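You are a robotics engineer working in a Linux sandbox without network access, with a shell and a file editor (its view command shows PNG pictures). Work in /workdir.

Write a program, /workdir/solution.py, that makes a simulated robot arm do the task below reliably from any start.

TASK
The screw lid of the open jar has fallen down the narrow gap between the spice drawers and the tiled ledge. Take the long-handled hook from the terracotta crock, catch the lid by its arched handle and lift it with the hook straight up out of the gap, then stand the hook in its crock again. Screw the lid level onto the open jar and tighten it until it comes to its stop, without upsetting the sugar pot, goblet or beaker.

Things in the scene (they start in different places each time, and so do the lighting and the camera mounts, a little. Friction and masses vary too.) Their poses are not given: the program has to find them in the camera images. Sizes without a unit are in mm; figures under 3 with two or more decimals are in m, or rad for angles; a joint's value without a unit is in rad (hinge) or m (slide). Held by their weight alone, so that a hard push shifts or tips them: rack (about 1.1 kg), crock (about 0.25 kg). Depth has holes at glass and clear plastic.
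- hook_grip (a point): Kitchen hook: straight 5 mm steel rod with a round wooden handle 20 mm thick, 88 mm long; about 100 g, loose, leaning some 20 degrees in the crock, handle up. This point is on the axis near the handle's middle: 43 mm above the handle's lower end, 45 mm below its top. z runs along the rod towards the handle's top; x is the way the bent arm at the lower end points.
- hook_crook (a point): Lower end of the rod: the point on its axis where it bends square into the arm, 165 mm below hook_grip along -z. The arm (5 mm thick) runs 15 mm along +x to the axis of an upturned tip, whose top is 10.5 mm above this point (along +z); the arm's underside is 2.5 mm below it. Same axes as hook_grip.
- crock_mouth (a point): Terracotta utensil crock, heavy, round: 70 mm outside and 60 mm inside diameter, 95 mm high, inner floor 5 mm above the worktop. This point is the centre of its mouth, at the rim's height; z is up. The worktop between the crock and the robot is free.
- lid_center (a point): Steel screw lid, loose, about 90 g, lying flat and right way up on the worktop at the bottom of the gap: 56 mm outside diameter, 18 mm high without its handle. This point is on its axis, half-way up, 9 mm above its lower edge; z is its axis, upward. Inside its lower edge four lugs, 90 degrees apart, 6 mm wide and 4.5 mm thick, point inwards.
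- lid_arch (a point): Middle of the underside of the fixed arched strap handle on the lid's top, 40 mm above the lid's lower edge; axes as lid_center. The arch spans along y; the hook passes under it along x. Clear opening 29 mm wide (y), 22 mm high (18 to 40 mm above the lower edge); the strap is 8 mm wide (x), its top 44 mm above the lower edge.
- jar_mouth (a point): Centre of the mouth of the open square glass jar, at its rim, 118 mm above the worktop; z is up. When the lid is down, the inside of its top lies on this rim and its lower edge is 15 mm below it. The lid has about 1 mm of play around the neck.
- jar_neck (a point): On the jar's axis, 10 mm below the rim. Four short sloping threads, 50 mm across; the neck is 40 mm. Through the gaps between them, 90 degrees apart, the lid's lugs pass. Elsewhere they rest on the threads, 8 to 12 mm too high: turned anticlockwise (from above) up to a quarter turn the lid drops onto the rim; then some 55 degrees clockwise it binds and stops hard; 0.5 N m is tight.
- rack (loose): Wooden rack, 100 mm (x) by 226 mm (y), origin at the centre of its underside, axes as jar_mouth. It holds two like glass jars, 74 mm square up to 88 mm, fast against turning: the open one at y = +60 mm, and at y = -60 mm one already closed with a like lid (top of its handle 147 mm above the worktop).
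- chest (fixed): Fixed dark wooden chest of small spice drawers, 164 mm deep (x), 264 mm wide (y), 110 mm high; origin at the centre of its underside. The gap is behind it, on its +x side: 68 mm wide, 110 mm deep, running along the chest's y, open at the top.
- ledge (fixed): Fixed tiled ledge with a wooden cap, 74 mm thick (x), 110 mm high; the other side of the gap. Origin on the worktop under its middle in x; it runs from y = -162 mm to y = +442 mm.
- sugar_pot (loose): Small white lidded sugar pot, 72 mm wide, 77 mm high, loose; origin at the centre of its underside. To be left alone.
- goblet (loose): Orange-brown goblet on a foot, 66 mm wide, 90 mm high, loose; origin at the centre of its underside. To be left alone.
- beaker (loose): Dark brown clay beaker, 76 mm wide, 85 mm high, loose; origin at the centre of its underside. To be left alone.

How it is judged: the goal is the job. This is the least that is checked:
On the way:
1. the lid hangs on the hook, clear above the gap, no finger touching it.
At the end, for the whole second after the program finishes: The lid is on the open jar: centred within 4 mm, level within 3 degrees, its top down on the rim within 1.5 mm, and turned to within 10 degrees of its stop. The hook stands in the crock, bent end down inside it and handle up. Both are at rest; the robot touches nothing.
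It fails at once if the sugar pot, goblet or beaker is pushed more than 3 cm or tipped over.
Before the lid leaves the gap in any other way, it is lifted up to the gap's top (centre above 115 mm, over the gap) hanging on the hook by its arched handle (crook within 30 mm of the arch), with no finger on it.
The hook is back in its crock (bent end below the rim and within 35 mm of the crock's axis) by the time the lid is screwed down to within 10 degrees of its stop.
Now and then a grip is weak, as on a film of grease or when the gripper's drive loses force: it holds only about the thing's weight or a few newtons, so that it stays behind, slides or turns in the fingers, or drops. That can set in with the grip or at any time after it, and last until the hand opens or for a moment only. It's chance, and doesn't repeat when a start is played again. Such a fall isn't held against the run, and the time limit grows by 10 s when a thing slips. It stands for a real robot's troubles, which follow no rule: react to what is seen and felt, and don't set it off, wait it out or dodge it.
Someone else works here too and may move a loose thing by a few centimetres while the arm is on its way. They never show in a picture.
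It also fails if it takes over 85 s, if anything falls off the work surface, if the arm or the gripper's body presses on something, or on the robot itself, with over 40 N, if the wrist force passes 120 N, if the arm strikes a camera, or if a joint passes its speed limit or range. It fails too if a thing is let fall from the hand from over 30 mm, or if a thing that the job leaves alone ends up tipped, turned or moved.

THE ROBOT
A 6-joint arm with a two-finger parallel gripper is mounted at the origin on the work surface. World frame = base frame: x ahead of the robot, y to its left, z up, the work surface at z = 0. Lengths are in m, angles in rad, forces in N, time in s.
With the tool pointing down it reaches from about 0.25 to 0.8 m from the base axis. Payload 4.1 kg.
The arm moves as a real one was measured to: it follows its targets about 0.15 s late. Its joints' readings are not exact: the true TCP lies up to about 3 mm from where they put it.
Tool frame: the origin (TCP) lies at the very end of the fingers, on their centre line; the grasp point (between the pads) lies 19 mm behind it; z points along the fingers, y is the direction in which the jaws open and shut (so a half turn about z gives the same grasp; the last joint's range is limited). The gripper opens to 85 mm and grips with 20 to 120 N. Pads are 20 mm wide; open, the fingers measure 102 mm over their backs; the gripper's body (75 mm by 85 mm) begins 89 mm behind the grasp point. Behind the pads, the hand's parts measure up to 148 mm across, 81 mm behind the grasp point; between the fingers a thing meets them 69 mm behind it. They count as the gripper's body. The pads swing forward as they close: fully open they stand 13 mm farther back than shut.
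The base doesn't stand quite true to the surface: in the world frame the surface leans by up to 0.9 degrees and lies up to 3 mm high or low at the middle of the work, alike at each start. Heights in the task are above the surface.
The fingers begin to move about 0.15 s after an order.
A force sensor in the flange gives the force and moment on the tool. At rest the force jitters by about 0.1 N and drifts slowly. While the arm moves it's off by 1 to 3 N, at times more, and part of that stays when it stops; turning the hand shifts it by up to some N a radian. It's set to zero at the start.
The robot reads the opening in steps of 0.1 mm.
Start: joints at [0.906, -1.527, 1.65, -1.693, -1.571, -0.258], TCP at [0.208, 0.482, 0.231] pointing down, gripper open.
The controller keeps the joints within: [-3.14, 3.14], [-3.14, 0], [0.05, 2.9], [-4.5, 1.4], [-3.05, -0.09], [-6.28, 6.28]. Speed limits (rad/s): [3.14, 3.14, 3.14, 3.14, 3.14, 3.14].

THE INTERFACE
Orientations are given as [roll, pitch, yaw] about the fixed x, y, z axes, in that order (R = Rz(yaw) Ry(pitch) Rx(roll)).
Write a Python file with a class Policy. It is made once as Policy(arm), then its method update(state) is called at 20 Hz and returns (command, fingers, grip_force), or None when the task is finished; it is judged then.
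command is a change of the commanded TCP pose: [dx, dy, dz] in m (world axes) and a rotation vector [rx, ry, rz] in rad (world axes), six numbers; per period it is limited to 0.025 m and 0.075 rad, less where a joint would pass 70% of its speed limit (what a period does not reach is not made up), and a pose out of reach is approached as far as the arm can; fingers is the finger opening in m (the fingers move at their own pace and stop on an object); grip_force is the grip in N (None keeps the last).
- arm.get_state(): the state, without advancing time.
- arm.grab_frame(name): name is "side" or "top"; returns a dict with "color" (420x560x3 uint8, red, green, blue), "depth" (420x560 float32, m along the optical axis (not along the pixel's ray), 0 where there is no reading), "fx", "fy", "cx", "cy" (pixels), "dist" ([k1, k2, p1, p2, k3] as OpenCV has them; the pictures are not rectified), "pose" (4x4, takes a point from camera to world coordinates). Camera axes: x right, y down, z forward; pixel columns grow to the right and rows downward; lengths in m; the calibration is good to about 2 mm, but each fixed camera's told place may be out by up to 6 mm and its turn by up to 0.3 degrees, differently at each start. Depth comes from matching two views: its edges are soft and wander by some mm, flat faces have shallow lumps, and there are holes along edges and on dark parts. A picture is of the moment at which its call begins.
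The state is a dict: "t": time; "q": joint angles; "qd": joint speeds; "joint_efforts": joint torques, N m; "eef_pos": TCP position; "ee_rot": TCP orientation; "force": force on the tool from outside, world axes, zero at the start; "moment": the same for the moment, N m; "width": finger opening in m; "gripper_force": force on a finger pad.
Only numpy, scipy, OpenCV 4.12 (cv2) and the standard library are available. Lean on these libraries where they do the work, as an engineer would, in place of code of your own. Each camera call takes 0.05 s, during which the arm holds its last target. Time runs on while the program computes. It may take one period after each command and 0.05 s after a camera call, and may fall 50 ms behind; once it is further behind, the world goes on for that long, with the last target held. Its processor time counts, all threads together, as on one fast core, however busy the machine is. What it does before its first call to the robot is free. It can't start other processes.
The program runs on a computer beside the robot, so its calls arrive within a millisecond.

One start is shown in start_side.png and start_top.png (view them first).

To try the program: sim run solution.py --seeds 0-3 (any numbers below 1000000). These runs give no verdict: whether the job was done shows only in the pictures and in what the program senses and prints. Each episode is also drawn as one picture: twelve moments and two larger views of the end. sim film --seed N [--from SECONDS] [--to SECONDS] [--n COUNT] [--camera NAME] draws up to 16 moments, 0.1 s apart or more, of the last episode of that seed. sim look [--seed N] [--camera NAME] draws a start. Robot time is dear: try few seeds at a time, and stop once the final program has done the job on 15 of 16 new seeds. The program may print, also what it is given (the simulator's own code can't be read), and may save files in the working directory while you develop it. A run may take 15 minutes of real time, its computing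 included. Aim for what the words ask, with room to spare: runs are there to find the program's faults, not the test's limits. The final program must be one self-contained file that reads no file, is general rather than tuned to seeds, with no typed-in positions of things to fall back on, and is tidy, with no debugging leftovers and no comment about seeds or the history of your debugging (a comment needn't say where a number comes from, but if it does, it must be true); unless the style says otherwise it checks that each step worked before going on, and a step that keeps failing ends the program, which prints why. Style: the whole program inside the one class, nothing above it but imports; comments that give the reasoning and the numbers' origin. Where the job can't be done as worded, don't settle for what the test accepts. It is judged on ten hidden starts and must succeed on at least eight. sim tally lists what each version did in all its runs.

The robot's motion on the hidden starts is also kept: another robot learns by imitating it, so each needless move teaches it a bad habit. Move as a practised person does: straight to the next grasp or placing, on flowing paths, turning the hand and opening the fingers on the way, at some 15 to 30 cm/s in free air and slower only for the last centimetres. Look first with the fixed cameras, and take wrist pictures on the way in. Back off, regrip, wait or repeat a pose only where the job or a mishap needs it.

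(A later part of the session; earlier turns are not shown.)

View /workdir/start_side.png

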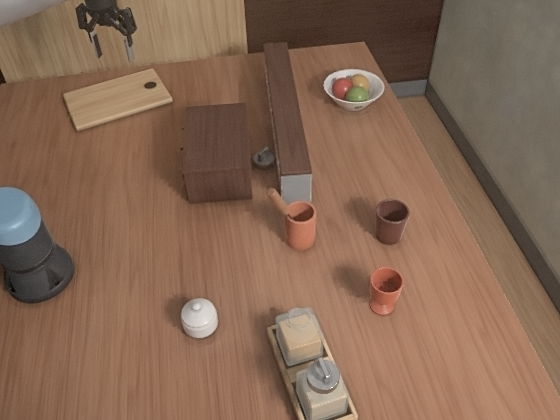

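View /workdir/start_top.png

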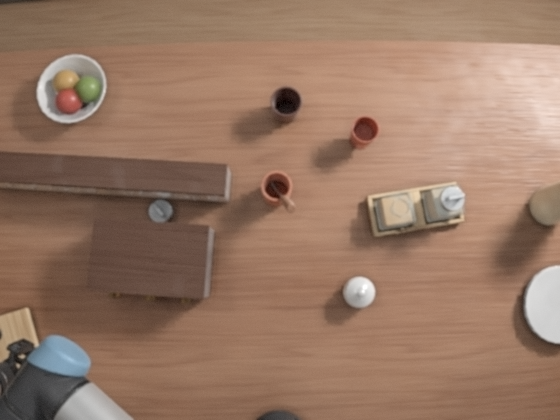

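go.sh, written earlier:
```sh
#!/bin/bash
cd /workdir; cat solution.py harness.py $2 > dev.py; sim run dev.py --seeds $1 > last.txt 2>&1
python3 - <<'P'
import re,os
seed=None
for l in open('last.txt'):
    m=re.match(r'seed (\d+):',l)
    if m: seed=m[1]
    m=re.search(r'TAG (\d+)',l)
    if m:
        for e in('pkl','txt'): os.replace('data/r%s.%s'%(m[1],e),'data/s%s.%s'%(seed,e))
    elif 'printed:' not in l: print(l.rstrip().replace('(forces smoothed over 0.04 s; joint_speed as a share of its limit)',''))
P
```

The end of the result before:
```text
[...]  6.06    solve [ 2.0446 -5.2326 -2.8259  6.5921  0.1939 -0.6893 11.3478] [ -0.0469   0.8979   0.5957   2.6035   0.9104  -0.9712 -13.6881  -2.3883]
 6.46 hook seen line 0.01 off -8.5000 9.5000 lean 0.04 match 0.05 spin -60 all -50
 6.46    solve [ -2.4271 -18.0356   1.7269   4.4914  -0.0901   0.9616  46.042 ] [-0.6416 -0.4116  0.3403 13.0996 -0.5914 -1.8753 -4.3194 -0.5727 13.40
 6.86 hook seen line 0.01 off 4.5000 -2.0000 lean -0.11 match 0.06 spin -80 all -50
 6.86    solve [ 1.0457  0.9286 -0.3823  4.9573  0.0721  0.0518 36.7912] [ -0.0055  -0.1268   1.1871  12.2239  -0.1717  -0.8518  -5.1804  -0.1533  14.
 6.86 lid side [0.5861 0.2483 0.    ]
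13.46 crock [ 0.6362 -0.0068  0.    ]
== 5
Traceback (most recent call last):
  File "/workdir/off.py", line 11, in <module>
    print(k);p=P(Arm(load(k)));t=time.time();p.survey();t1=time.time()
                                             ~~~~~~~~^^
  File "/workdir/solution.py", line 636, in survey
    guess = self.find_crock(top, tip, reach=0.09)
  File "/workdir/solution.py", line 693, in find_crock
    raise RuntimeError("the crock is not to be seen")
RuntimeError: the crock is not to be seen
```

```bash
cd /workdir; python3 - <<'E'
from ed import *
rep("if k not in ('arm', 'job')","if k not in ('arm', 'job', 'watch')",'harness.py')
rep("self.frames.append(dict(name=name, t=self.t, color=v.color, depth=v.depth,","if len(self.frames) < 36: self.frames.append(dict(name=name, t=self.t, color=v.color, depth=v.depth,",'harness.py')
E
sim film --seed 5 --from 7 --to 16 --n 16; sim film --seed 4 --from 6.2 --to 7.4 --n 8; python3 pl.py 1 20.5 28.5
```

View /workdir/p.png

View /workdir/pics/film_21_5.png

```text
picture: /workdir/pics/part_1_5.png
picture: /workdir/pics/part_2_4.png
```

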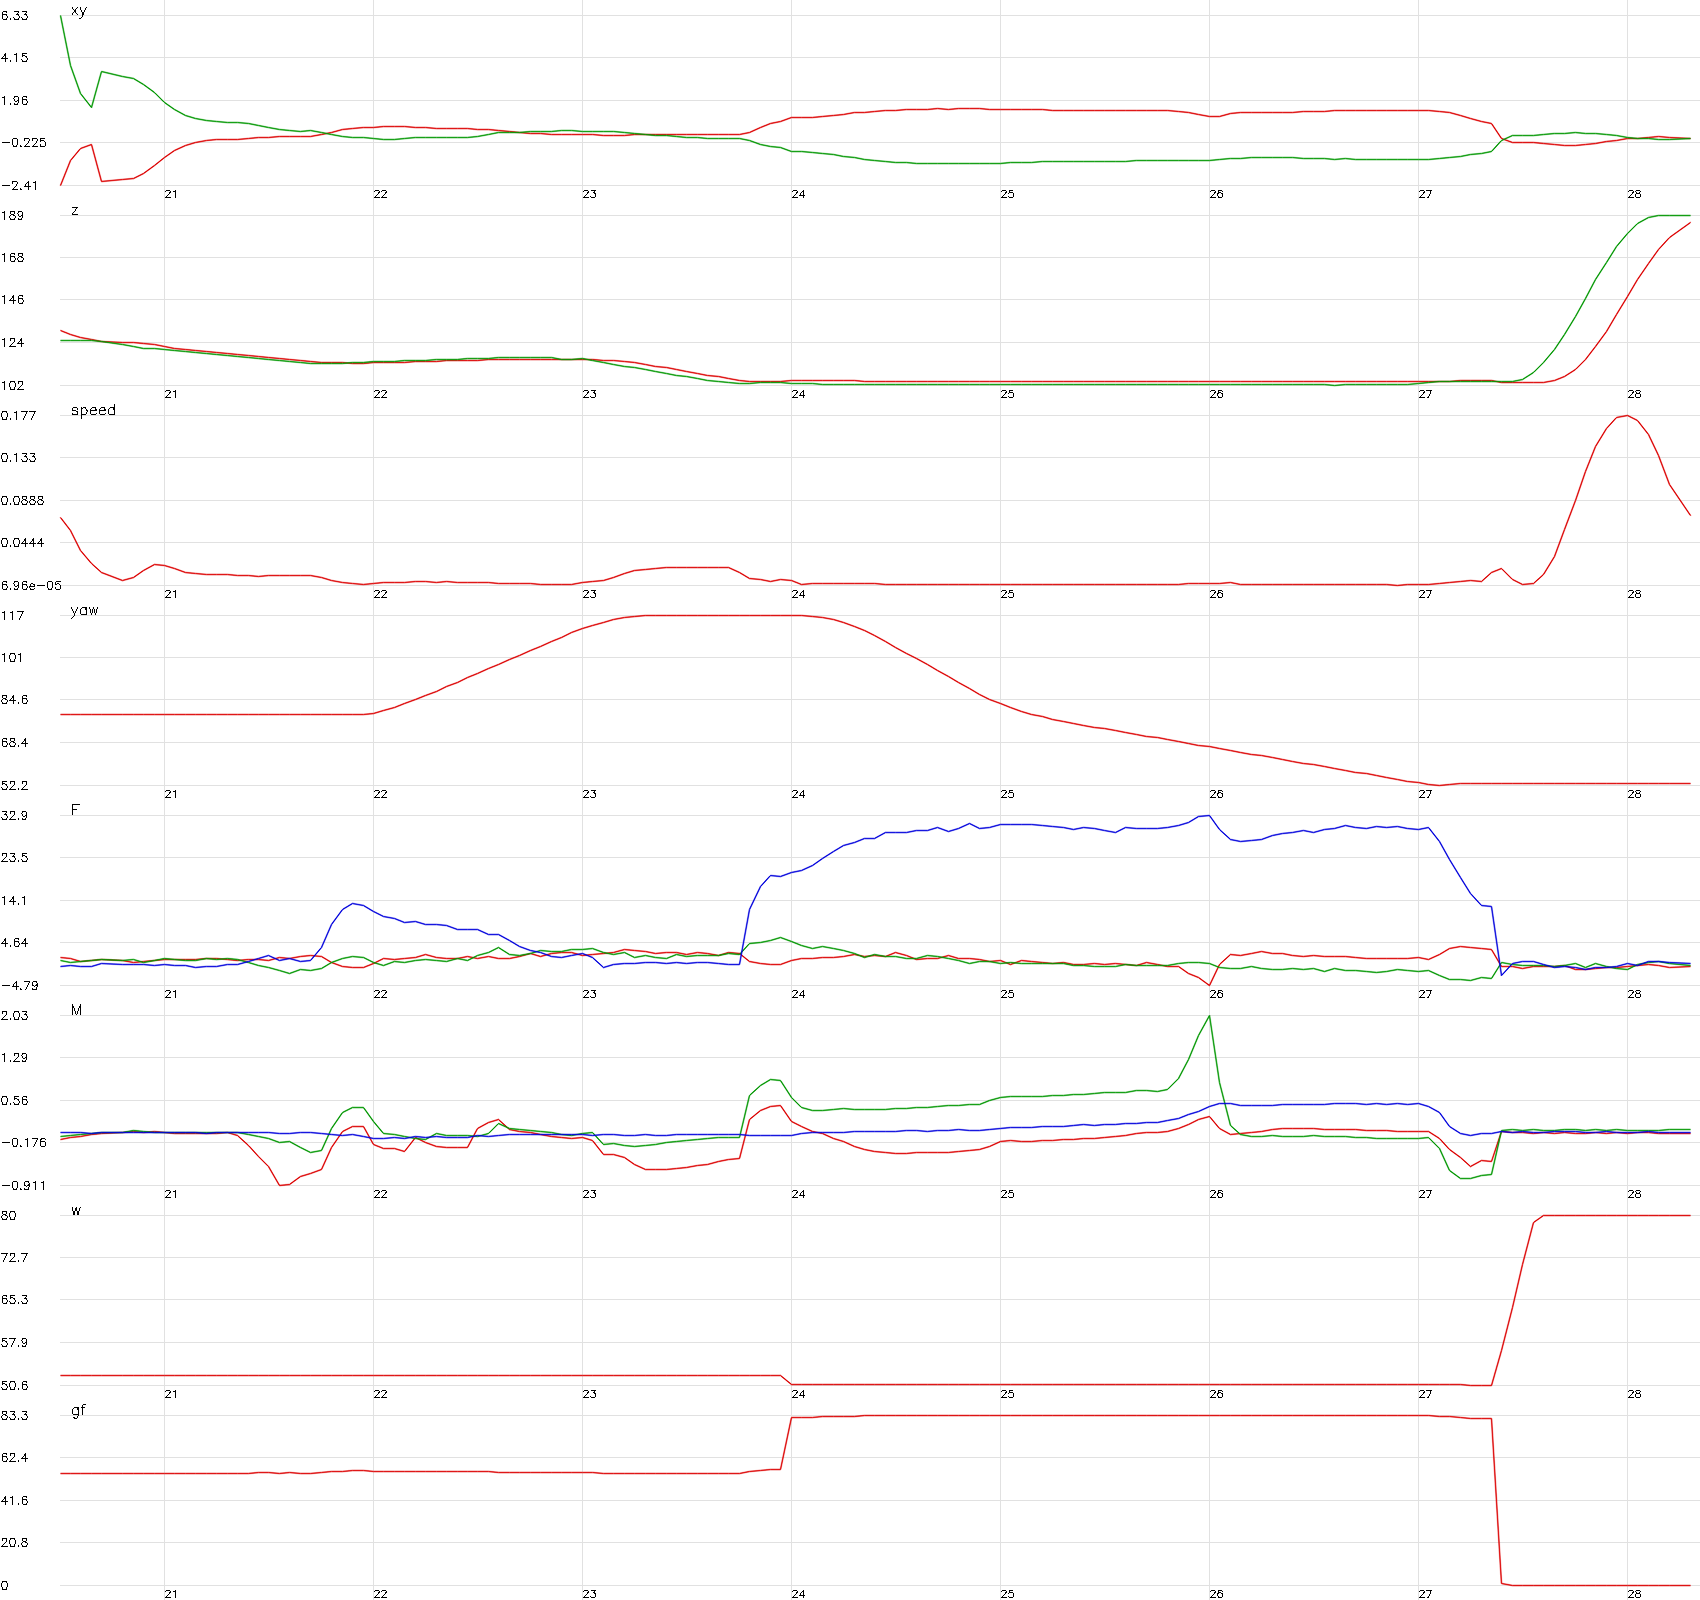

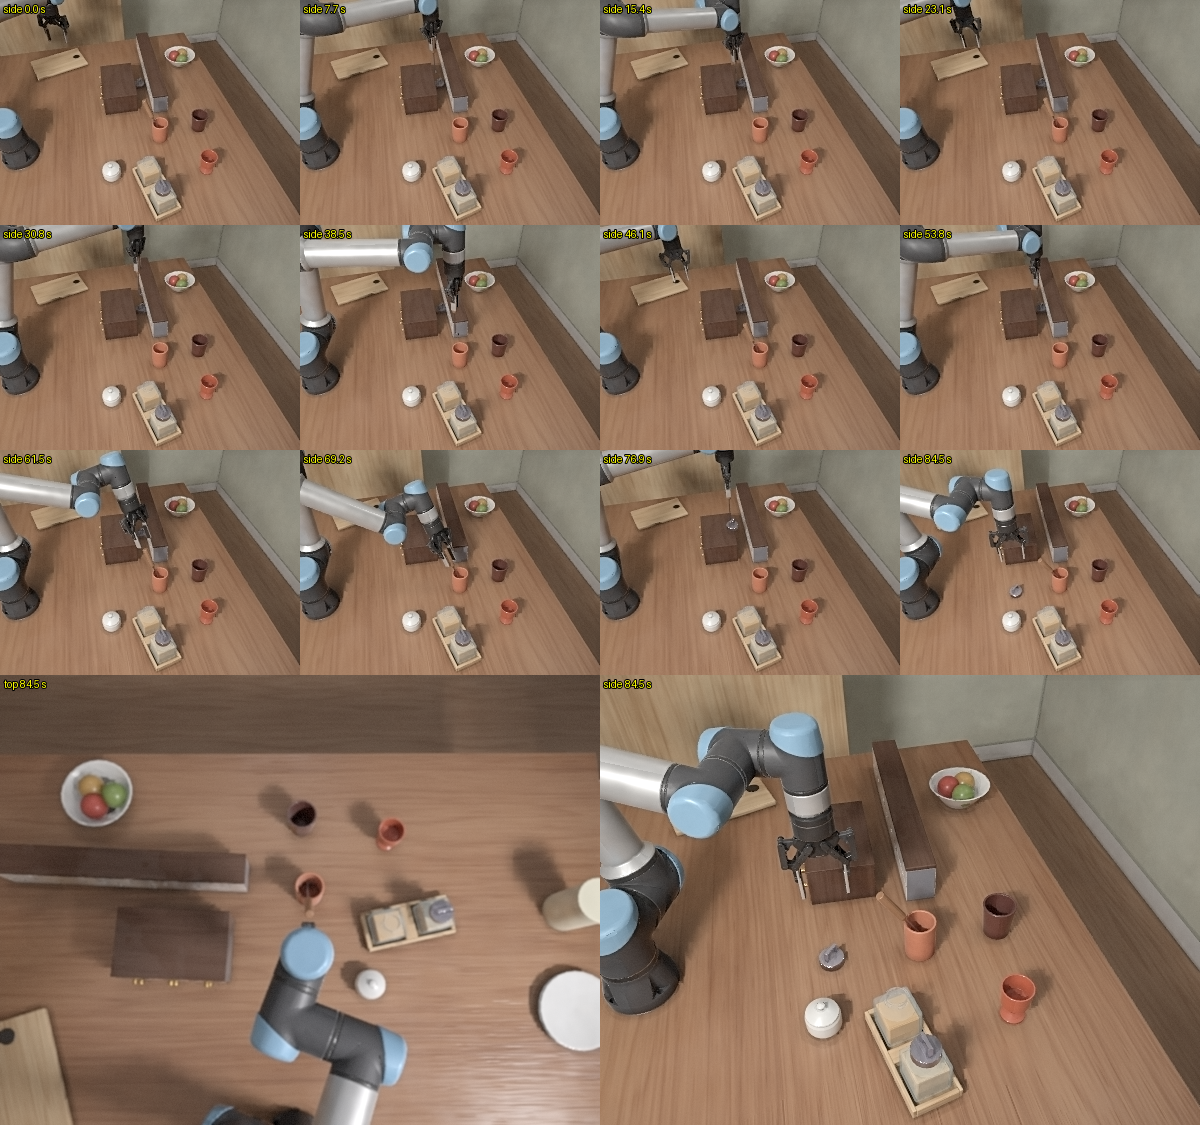

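```bash
cd /workdir; python3 - <<'E'
from ed import *
s=open('solution.py').read()
a=s.index("        tip = self.find_handle_top(top)");b=s.index("        self.lid, self.lid_yaw = self.find_lid(top")
s=s[:a]+"""        self.find_gap(top, side)
        self.crock = self.find_crock(side, self.find_handle_top(top), reach=0.09)
        self.fit_hook([top, side])
"""+s[b:]
open('solution.py','w').write(s)
rep('self.note("crocks", crocks, "lid"','self.note("crock", self.crock, "lid"')
rep("""        chest, yaw = self.fit_chest(side, guess, yaw)
        self.note("chest", chest, chest - from_top)
        self.shift_camera(top, chest - from_top)
""","""        from_side, yaw = self.fit_chest(side, guess, yaw)
        chest = (from_top + from_side) / 2
        self.note("chest", chest, from_side - from_top)
        for view, seen in ((top, from_top), (side, from_side)):
            view.camera.pose[:3, 3] += chest - seen
            view.xyz = None
""")
sub('shift_camera','')
rep("for reach in (5.0, 2.0, 1.5):","for reach in (7.0, 2.5, 1.5):")
rep("self.comply(30.0, -rate)","self.comply(45.0, -rate)")
rep("""        self.lid = self.lid_at(self)
        for _ in range(4):
            self.comply(0.0)
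            yield
""","""        for _ in range(5):
            self.comply(0.0)
            yield
        self.lid = self.lid_at(self)
""")
rep("if mishaps > 8:","if mishaps > 1:")
E
python3 off.py | egrep "hook|chest|Error|line"; ./go.sh 5; egrep -v "lid top|edges|holes|gap|closed" data/s5.txt | cut -c1-150; python3 fr.py 5 6 20
```

View /workdir/o.png

```text
    chest [0.46   0.2428 0.    ] [-0.0037 -0.0028  0.    ]
    hook [172.8934  22.9735] [ 0.0097 -0.0012  0.0075]
    chest [0.4484 0.2925 0.    ] [ 0.0076 -0.0078  0.    ]
    hook [158.2553  22.7473] [ 0.0087 -0.0035  0.0075]
    chest [0.4483 0.2446 0.    ] [0.001  0.0004 0.    ]
    hook [151.2121  25.1317] [ 0.012  -0.0066  0.0075]
    chest [0.4354 0.2381 0.    ] [0.0017 0.0104 0.    ]
    hook [160.9675  23.98  ] [ 0.011  -0.0038  0.0075]
    chest [0.4689 0.2567 0.    ] [ 0.0003 -0.0116  0.    ]
    hook [-169.6357   22.9208] [0.0095 0.0017 0.0075]
    chest [0.4654 0.2848 0.    ] [-0.0053 -0.001   0.    ]
    hook [142.7192  24.5735] [ 0.0101 -0.0077  0.0075]
    chest [0.4568 0.2495 0.    ] [0.0042 0.0022 0.    ]
    hook [174.8982  21.9747] [ 0.008  -0.0007  0.0075]
    chest [0.4563 0.2911 0.    ] [ 0.0005 -0.0004  0.    ]
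    hook [-133.4259   23.419 ] [0.0073 0.0077 0.0075]
seed 5: ran (30.5 s)
  peaks : {'wrist_N': 47.02, 'joint_speed': 0.51}
    4.3 s: the grip on the hook has gone weak
seed 5 drawn, picture: /workdir/pics/film_22_5.png
1 run
 0.10 chest [0.4653 0.2849 0.    ] [-0.0065 -0.0017  0.    ]
 0.10 hook [143.9599  25.5568] [ 0.0118 -0.0086  0.0075]
 0.10 crock [ 0.6053 -0.0405  0.    ] lid [0.58   0.3424 0.    ] -45.5670 off -0.0043
 0.10 rack [ 0.5088 -0.2344  0.    ] 0.1508 spot [ 0.4057 -0.0271  0.    ] frame [ 0.    -0.    -0.003]
 0.10 STEP reach_hook
 2.55 crock moved [-0.0007  0.001   0.    ]
 3.60 STEP draw_hook
 4.30 STEP let_hook_settle
 5.45 STEP draw_hook
 6.90 hook seen [0.1884 1.8904 2.7165] spin 0 (0) match 0.76 of 0.80
 8.30 hook seen [-1.3331  1.3641  1.677 ] spin 10 (10) match 0.84 of 0.88
 8.65 hook seen [-0.785   1.9715  2.0527] spin 0 (90) match 0.78 of 0.80
 8.95 hook seen [-1.3391  1.2581  1.5199] spin 10 (30) match 0.80 of 0.82
 8.95 lid side [0.0021 0.     0.    ]
 9.95 STEP lift_lid
11.25 hangs 31 -0.0000 [0.5774 0.3443 0.059 ]
11.85 hangs 35 -0.0043 [0.5786 0.346  0.1358]
11.85 STEP set_lid_down
14.80 STEP unhook
15.60 STEP return_hook
16.50 hook seen [-1.7112  1.3698  1.1304] spin 10 (0) match 0.78 of 0.80
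17.75 STEP leave_hook
18.45 STEP take_lid
19.55 handle points 112
19.55 lid on table [0.0083 0.0024 0.    ]
20.40 STEP carry_lid
20.80 push [-1.7021  0.5546  9.6736]
21.20 STEP centre_lid
21.90 rack [ 0.5103 -0.231   0.    ] 0.2105
22.65 rack change 0.0000
22.65 held lid [0.0014 0.0003 0.    ]
23.80 landed [-0.0002 -0.0003  0.1141]
23.80 STEP find_thread
25.40 dropped 0.5700 [-0.0003 -0.0004  0.1066]
25.70 down [ 0.0003 -0.0009  0.1039]
25.70 STEP tighten
27.85 tight 0.9365 [-0.0004 -0.0017  0.1039]
28.10 STEP leave_jar
29.10    by depth 0.1022 527
29.10 final height 0.1060
```

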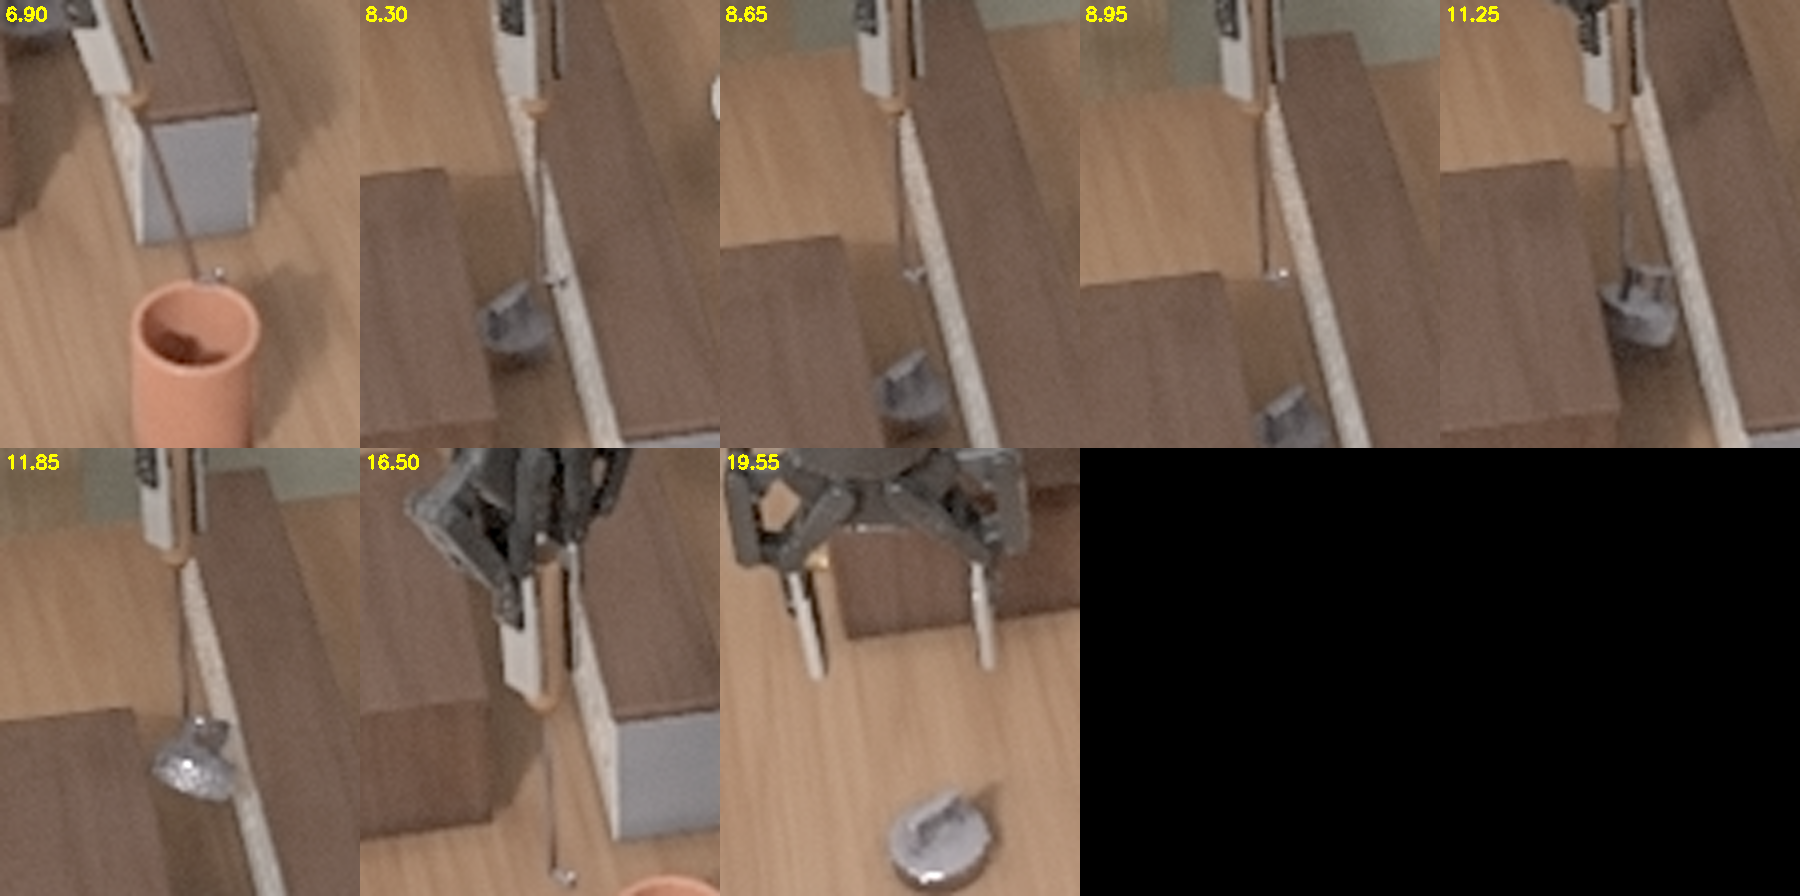

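View /workdir/pics/part_2_4.png

```bash
cd /workdir; python3 - <<'E'
from ed import *
rep("""        points = self.points(view, middle, 0.024)
        heights = points[(points[:, 2] > 0.008) & (points[:, 2] < crook[2] + 0.01), 2]
""","""        xyz = self.cloud(view)
        steel = (np.hypot(xyz[..., 0] - middle[0], xyz[..., 1] - middle[1]) < 0.026) & (self.warmth(view.color) < 0.13)
        heights = xyz[steel & (xyz[..., 2] > 0.008) & (xyz[..., 2] < crook[2] + 0.01), 2]
""")
rep("if len(heights) > 25 else","if len(heights) > 40 else")
rep("if mishaps > 1:","if mishaps > 3:")
rep("""        raise RuntimeError("put_hook_back")
        yield
""","""        for _ in range(8):
            self.look("side")
            yield from self.wait(0.2)
        raise RuntimeError("put_hook_back")
""")
E
cat > sm.sh <<'E'
for s in "$@"; do echo "== $s"; egrep "hangs|on table|held lid|landed|dropped|down \[|tight |height|by depth|lid side" data/s$s.txt | cut -c7-70 | tr '\n' '|'; echo; grep "hook seen" data/s$s.txt | sed 's/.*spin \(-*[0-9]*\) .*match \([^ ]*\).*/\1:\2/' | tr '\n' ' '; echo; done
E
./go.sh 6-17 | grep -v drawn; bash sm.sh $(seq 6 17)
```

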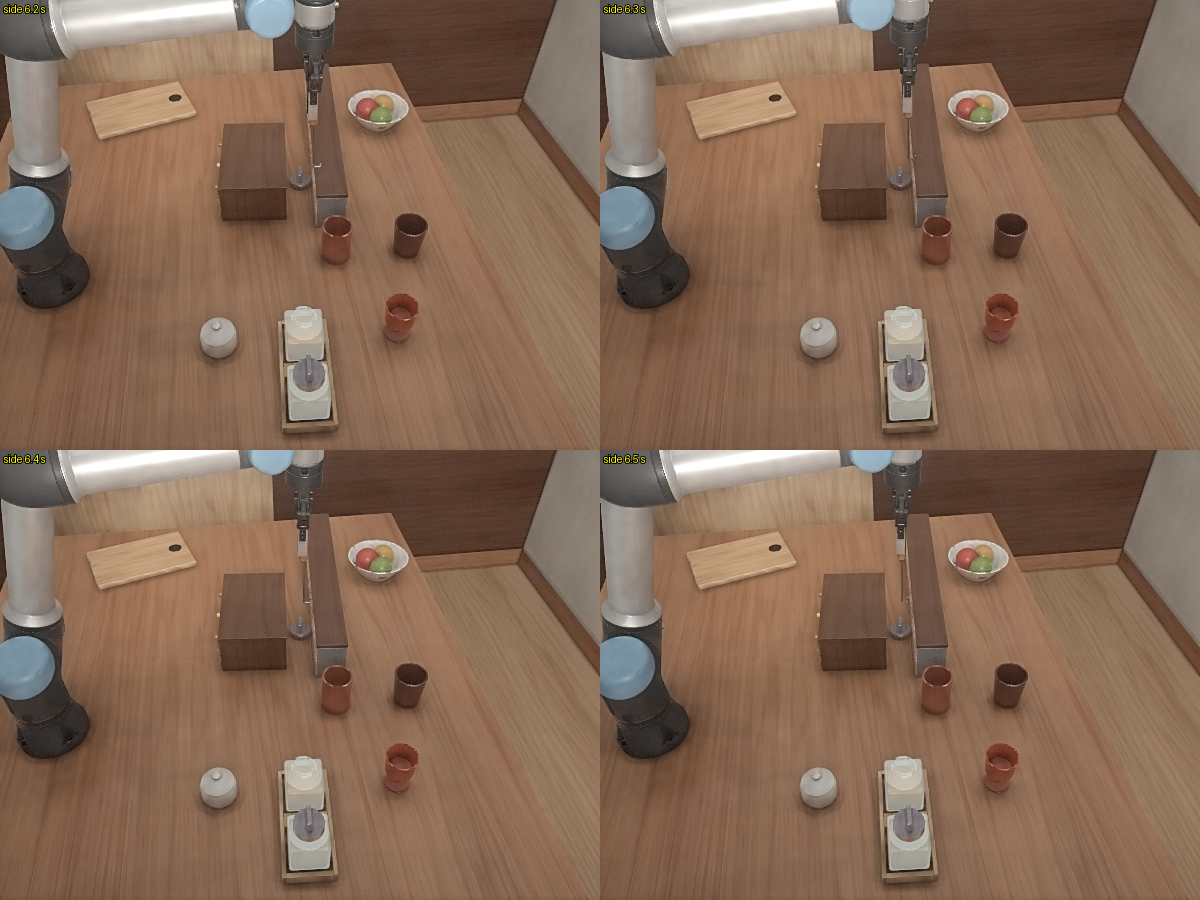

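```text
seed 6: ran (26.71 s, 0.06 s of it while the program computed)
  peaks : {'wrist_N': 46.19, 'joint_speed': 0.44}
seed 7: ran (28.02 s, 0.07 s of it while the program computed)
  peaks : {'wrist_N': 46.71, 'joint_speed': 0.55}
seed 8: ran (29.92 s, 0.07 s of it while the program computed)
  peaks : {'wrist_N': 47.11, 'joint_speed': 0.54}; upsets: ['rack was moved 16 mm at 20.9 s']
    21.4 s: the rack has been moved
seed 9: ran (23.66 s, 0.06 s of it while the program computed)
  peaks : {'wrist_N': 34.12, 'joint_speed': 0.47}
    8.0 s: the hook has struck something
    18.3 s: the hook is not standing in the crock
    Stopped: hook not in crock
seed 10: ran (23.3 s, 0.05 s of it while the program computed)
  peaks : {'wrist_N': 12.34, 'joint_speed': 0.55}
    22.0 s: the grip on the lid has gone weak
    Stopped: regrip_on_jar
seed 11: ran (30.15 s, 0.05 s of it while the program computed)
  peaks : {'wrist_N': 45.48, 'joint_speed': 0.43}
seed 12: ran (29.6 s, 0.05 s of it while the program computed)
  peaks : {'wrist_N': 45.64, 'joint_speed': 0.47}
    28.2 s: the lid is not down on the rim
    Stopped: regrip_on_jar
seed 13: ran (27.45 s, 0.05 s of it while the program computed)
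  peaks : {'wrist_N': 20.76, 'joint_speed': 0.43}; upsets: ['rack was moved 32 mm at 22.0 s']
    4.7 s: the grip on the hook has gone weak
    26.1 s: the fingers are sliding down the lid
    Stopped: regrip_on_jar
seed 14: ran (29.81 s, 0.06 s of it while the program computed)
  peaks : {'wrist_N': 46.54, 'joint_speed': 0.53}
    18.4 s: the grip on the lid has gone weak
seed 15: ran (29.31 s, 0.06 s of it while the program computed)
  peaks : {'wrist_N': 47.47, 'joint_speed': 0.34}
    28.0 s: the lid does not come to its stop
    Stopped: regrip_on_jar
seed 16: ran (28.86 s, 0.06 s of it while the program computed)
  peaks : {'wrist_N': 46.18, 'joint_speed': 0.52}; upsets: ['rack was moved 20 mm at 15.7 s']
seed 17: ran (28.7 s, 0.05 s of it while the program computed)
  peaks : {'wrist_N': 47.38, 'joint_speed': 0.49}
12 run
== 6
lid side [-0.0006  0.0017  0.    ]|hangs 247 0.0037 [0.5707 0.1934 0.0593]|hangs 307 0.0067 [0.5688 0.1911 0.1361]|lid on table [-0.0017  0.0036  0.    ]|held lid [-0.0027  0.0008  0.    ]|landed [-0.0001 -0.0014  0.1035]|dropped 0.0000 [-0.0001 -0.0014  0.1035]|down [-0.0001 -0.0013  0.1035]|tight 0.9005 [-0.0006 -0.0024  0.1034]|   by depth 0.1010 475|final height 0.1069|
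0:0.75 0:0.72 0:0.80 -10:0.78 -10:0.75 
== 7
lid side [-0.0008  0.0001  0.    ]|hangs 252 0.0017 [0.5707 0.2809 0.0597]|hangs 224 0.0027 [0.5687 0.2829 0.1366]|lid on table [-0.0002  0.002   0.    ]|held lid [0.     0.0014 0.    ]|landed [ 0.     -0.0004  0.1148]|dropped 0.1200 [-0.0005 -0.0007  0.1066]|down [ 0.0001 -0.0012  0.1041]|tight 0.9245 [ 0.0004 -0.0025  0.1041]|   by depth 0.1017 520|final height 0.1062|
-10:0.83 -10:0.67 0:0.66 0:0.69 0:0.75 
== 8
lid side [0.0014 0.0021 0.    ]|hangs 168 0.0013 [0.5532 0.2984 0.0592]|hangs 275 0.0038 [0.553  0.2998 0.136 ]|lid on table [-0.0006  0.0014  0.    ]|held lid [-0.0008  0.0004  0.    ]|landed [-0.0002 -0.0008  0.1036]|dropped 0.0000 [-0.0002 -0.0008  0.1036]|down [-0.0002 -0.0008  0.1037]|tight 0.9245 [-0.0021 -0.0007  0.1036]|   by depth 0.1012 432|final height 0.1020|
0:0.71 10:0.60 10:0.67 10:0.64 0:0.69 
== 9
lid side [-0.0021  0.0052  0.    ]|hangs 204 0.0002 [0.5826 0.2431 0.0594]|hangs 316 0.0000 [0.5867 0.2409 0.1362]|
10:0.65 0:0.81 0:0.74 0:0.77 20:0.74 
== 10
lid side [-0.0001  0.0004  0.    ]|hangs 228 0.0017 [0.5874 0.2898 0.0597]|hangs 213 0.0000 [0.5859 0.2911 0.1366]|lid on table [-0.0007  0.0028  0.    ]|held lid [-0.0006 -0.0003  0.    ]|landed [ 0.0001 -0.0006  0.1162]|
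10:0.59 10:0.71 10:0.75 10:0.79 20:0.79 
== 11
lid side [-0.0002 -0.0005  0.    ]|hangs 254 0.0023 [0.5478 0.2625 0.0595]|hangs 274 0.0024 [0.5447 0.2632 0.1364]|lid on table [0.0009 0.0016 0.    ]|held lid [-0.0034  0.0006  0.    ]|landed [ 0.0002 -0.0005  0.1132]|dropped 1.1700 [-0.0022 -0.0011  0.1062]|down [-0.0015 -0.0017  0.1046]|tight 0.9125 [-0.0011 -0.002   0.1045]|   by depth 0.1034 544|final height 0.1064|
0:0.69 0:0.68 0:0.70 0:0.79 10:0.74 
== 12
lid side [-0.0006  0.0038  0.    ]|hangs 221 0.0038 [0.555  0.3309 0.059 ]|hangs 244 0.0039 [0.5521 0.3308 0.1358]|lid on table [0.0006 0.0019 0.    ]|held lid [-0.0022  0.0019  0.    ]|landed [-0.0002 -0.0007  0.1127]|dropped 0.7800 [-0.0014 -0.0008  0.1063]|down [-0.0009 -0.0014  0.1039]|tight 0.9005 [-0.0001 -0.0021  0.1039]|   by depth 0.1019 527|final height 0.1073|
20:0.81 10:0.76 20:0.81 20:0.78 20:0.78 
== 13
lid side [0.001  0.0006 0.    ]|hangs 231 0.0025 [0.5884 0.3392 0.0594]|hangs 242 0.0057 [0.5865 0.3375 0.1362]|lid on table [0.0012 0.0023 0.    ]|held lid [-0.0008  0.0019  0.    ]|landed [-0.0002 -0.0003  0.1035]|dropped 0.0000 [-0.0002 -0.0003  0.1035]|down [-0.0002 -0.0003  0.1031]|
10:0.69 0:0.82 0:0.82 0:0.81 0:0.82 
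== 14
lid side [-0.0048  0.0039  0.    ]|hangs 209 0.0019 [0.5767 0.2692 0.059 ]|hangs 268 0.0025 [0.5775 0.272  0.1358]|lid on table [0.0024 0.0001 0.    ]|held lid [0.0006 0.0013 0.    ]|landed [-0.0004 -0.0006  0.1136]|dropped 0.4800 [-0.0008 -0.0002  0.1063]|down [-0.0003 -0.0006  0.1032]|tight 0.8885 [-0.0009 -0.0017  0.1031]|   by depth 0.1028 509|final height 0.1046|
10:0.77 10:0.85 0:0.84 0:0.85 0:0.78 
== 15
lid side [0.004  0.0027 0.    ]|hangs 243 0.0008 [0.578  0.3338 0.0598]|hangs 289 0.0053 [0.5778 0.3317 0.1366]|lid on table [-0.0001  0.0019  0.    ]|held lid [-0.0023 -0.0006  0.    ]|landed [ 0.0001 -0.0006  0.1158]|dropped 0.2100 [-0.0004 -0.0007  0.1068]|down [ 0.0002 -0.0012  0.1048]|
-10:0.68 -10:0.71 -10:0.76 -10:0.75 -10:0.78 
== 16
lid side [-0.0011  0.0014  0.    ]|hangs 202 0.0007 [0.5652 0.2819 0.0584]|hangs 240 -0.0001 [0.5659 0.2804 0.1353]|lid on table [-0.0008 -0.0007  0.    ]|held lid [0.0005 0.0021 0.    ]|landed [-0.0008 -0.0006  0.1124]|dropped 0.6600 [-0.0004 -0.0004  0.1065]|down [ 0.0002 -0.0008  0.1025]|tight 0.9605 [-0.0009 -0.0012  0.1025]|   by depth 0.1030 494|final height 0.1049|
0:0.78 0:0.84 0:0.76 0:0.81 0:0.86 
== 17
lid side [ 0.0012 -0.0008  0.    ]|hangs 259 0.0014 [0.581  0.1675 0.0588]|hangs 263 -0.0004 [0.5823 0.1682 0.1356]|lid on table [-0.0007 -0.0002  0.    ]|held lid [0.0008 0.0012 0.    ]|landed [-0.0006 -0.0002  0.1146]|dropped 0.3300 [-0.0005 -0.0006  0.1068]|down [ 0.0001 -0.0011  0.1034]|tight 0.9245 [-0.0006 -0.002   0.1034]|   by depth 0.1017 460|final height 0.1047|
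0:0.85 0:0.71 0:0.68 0:0.75 10:0.56
```

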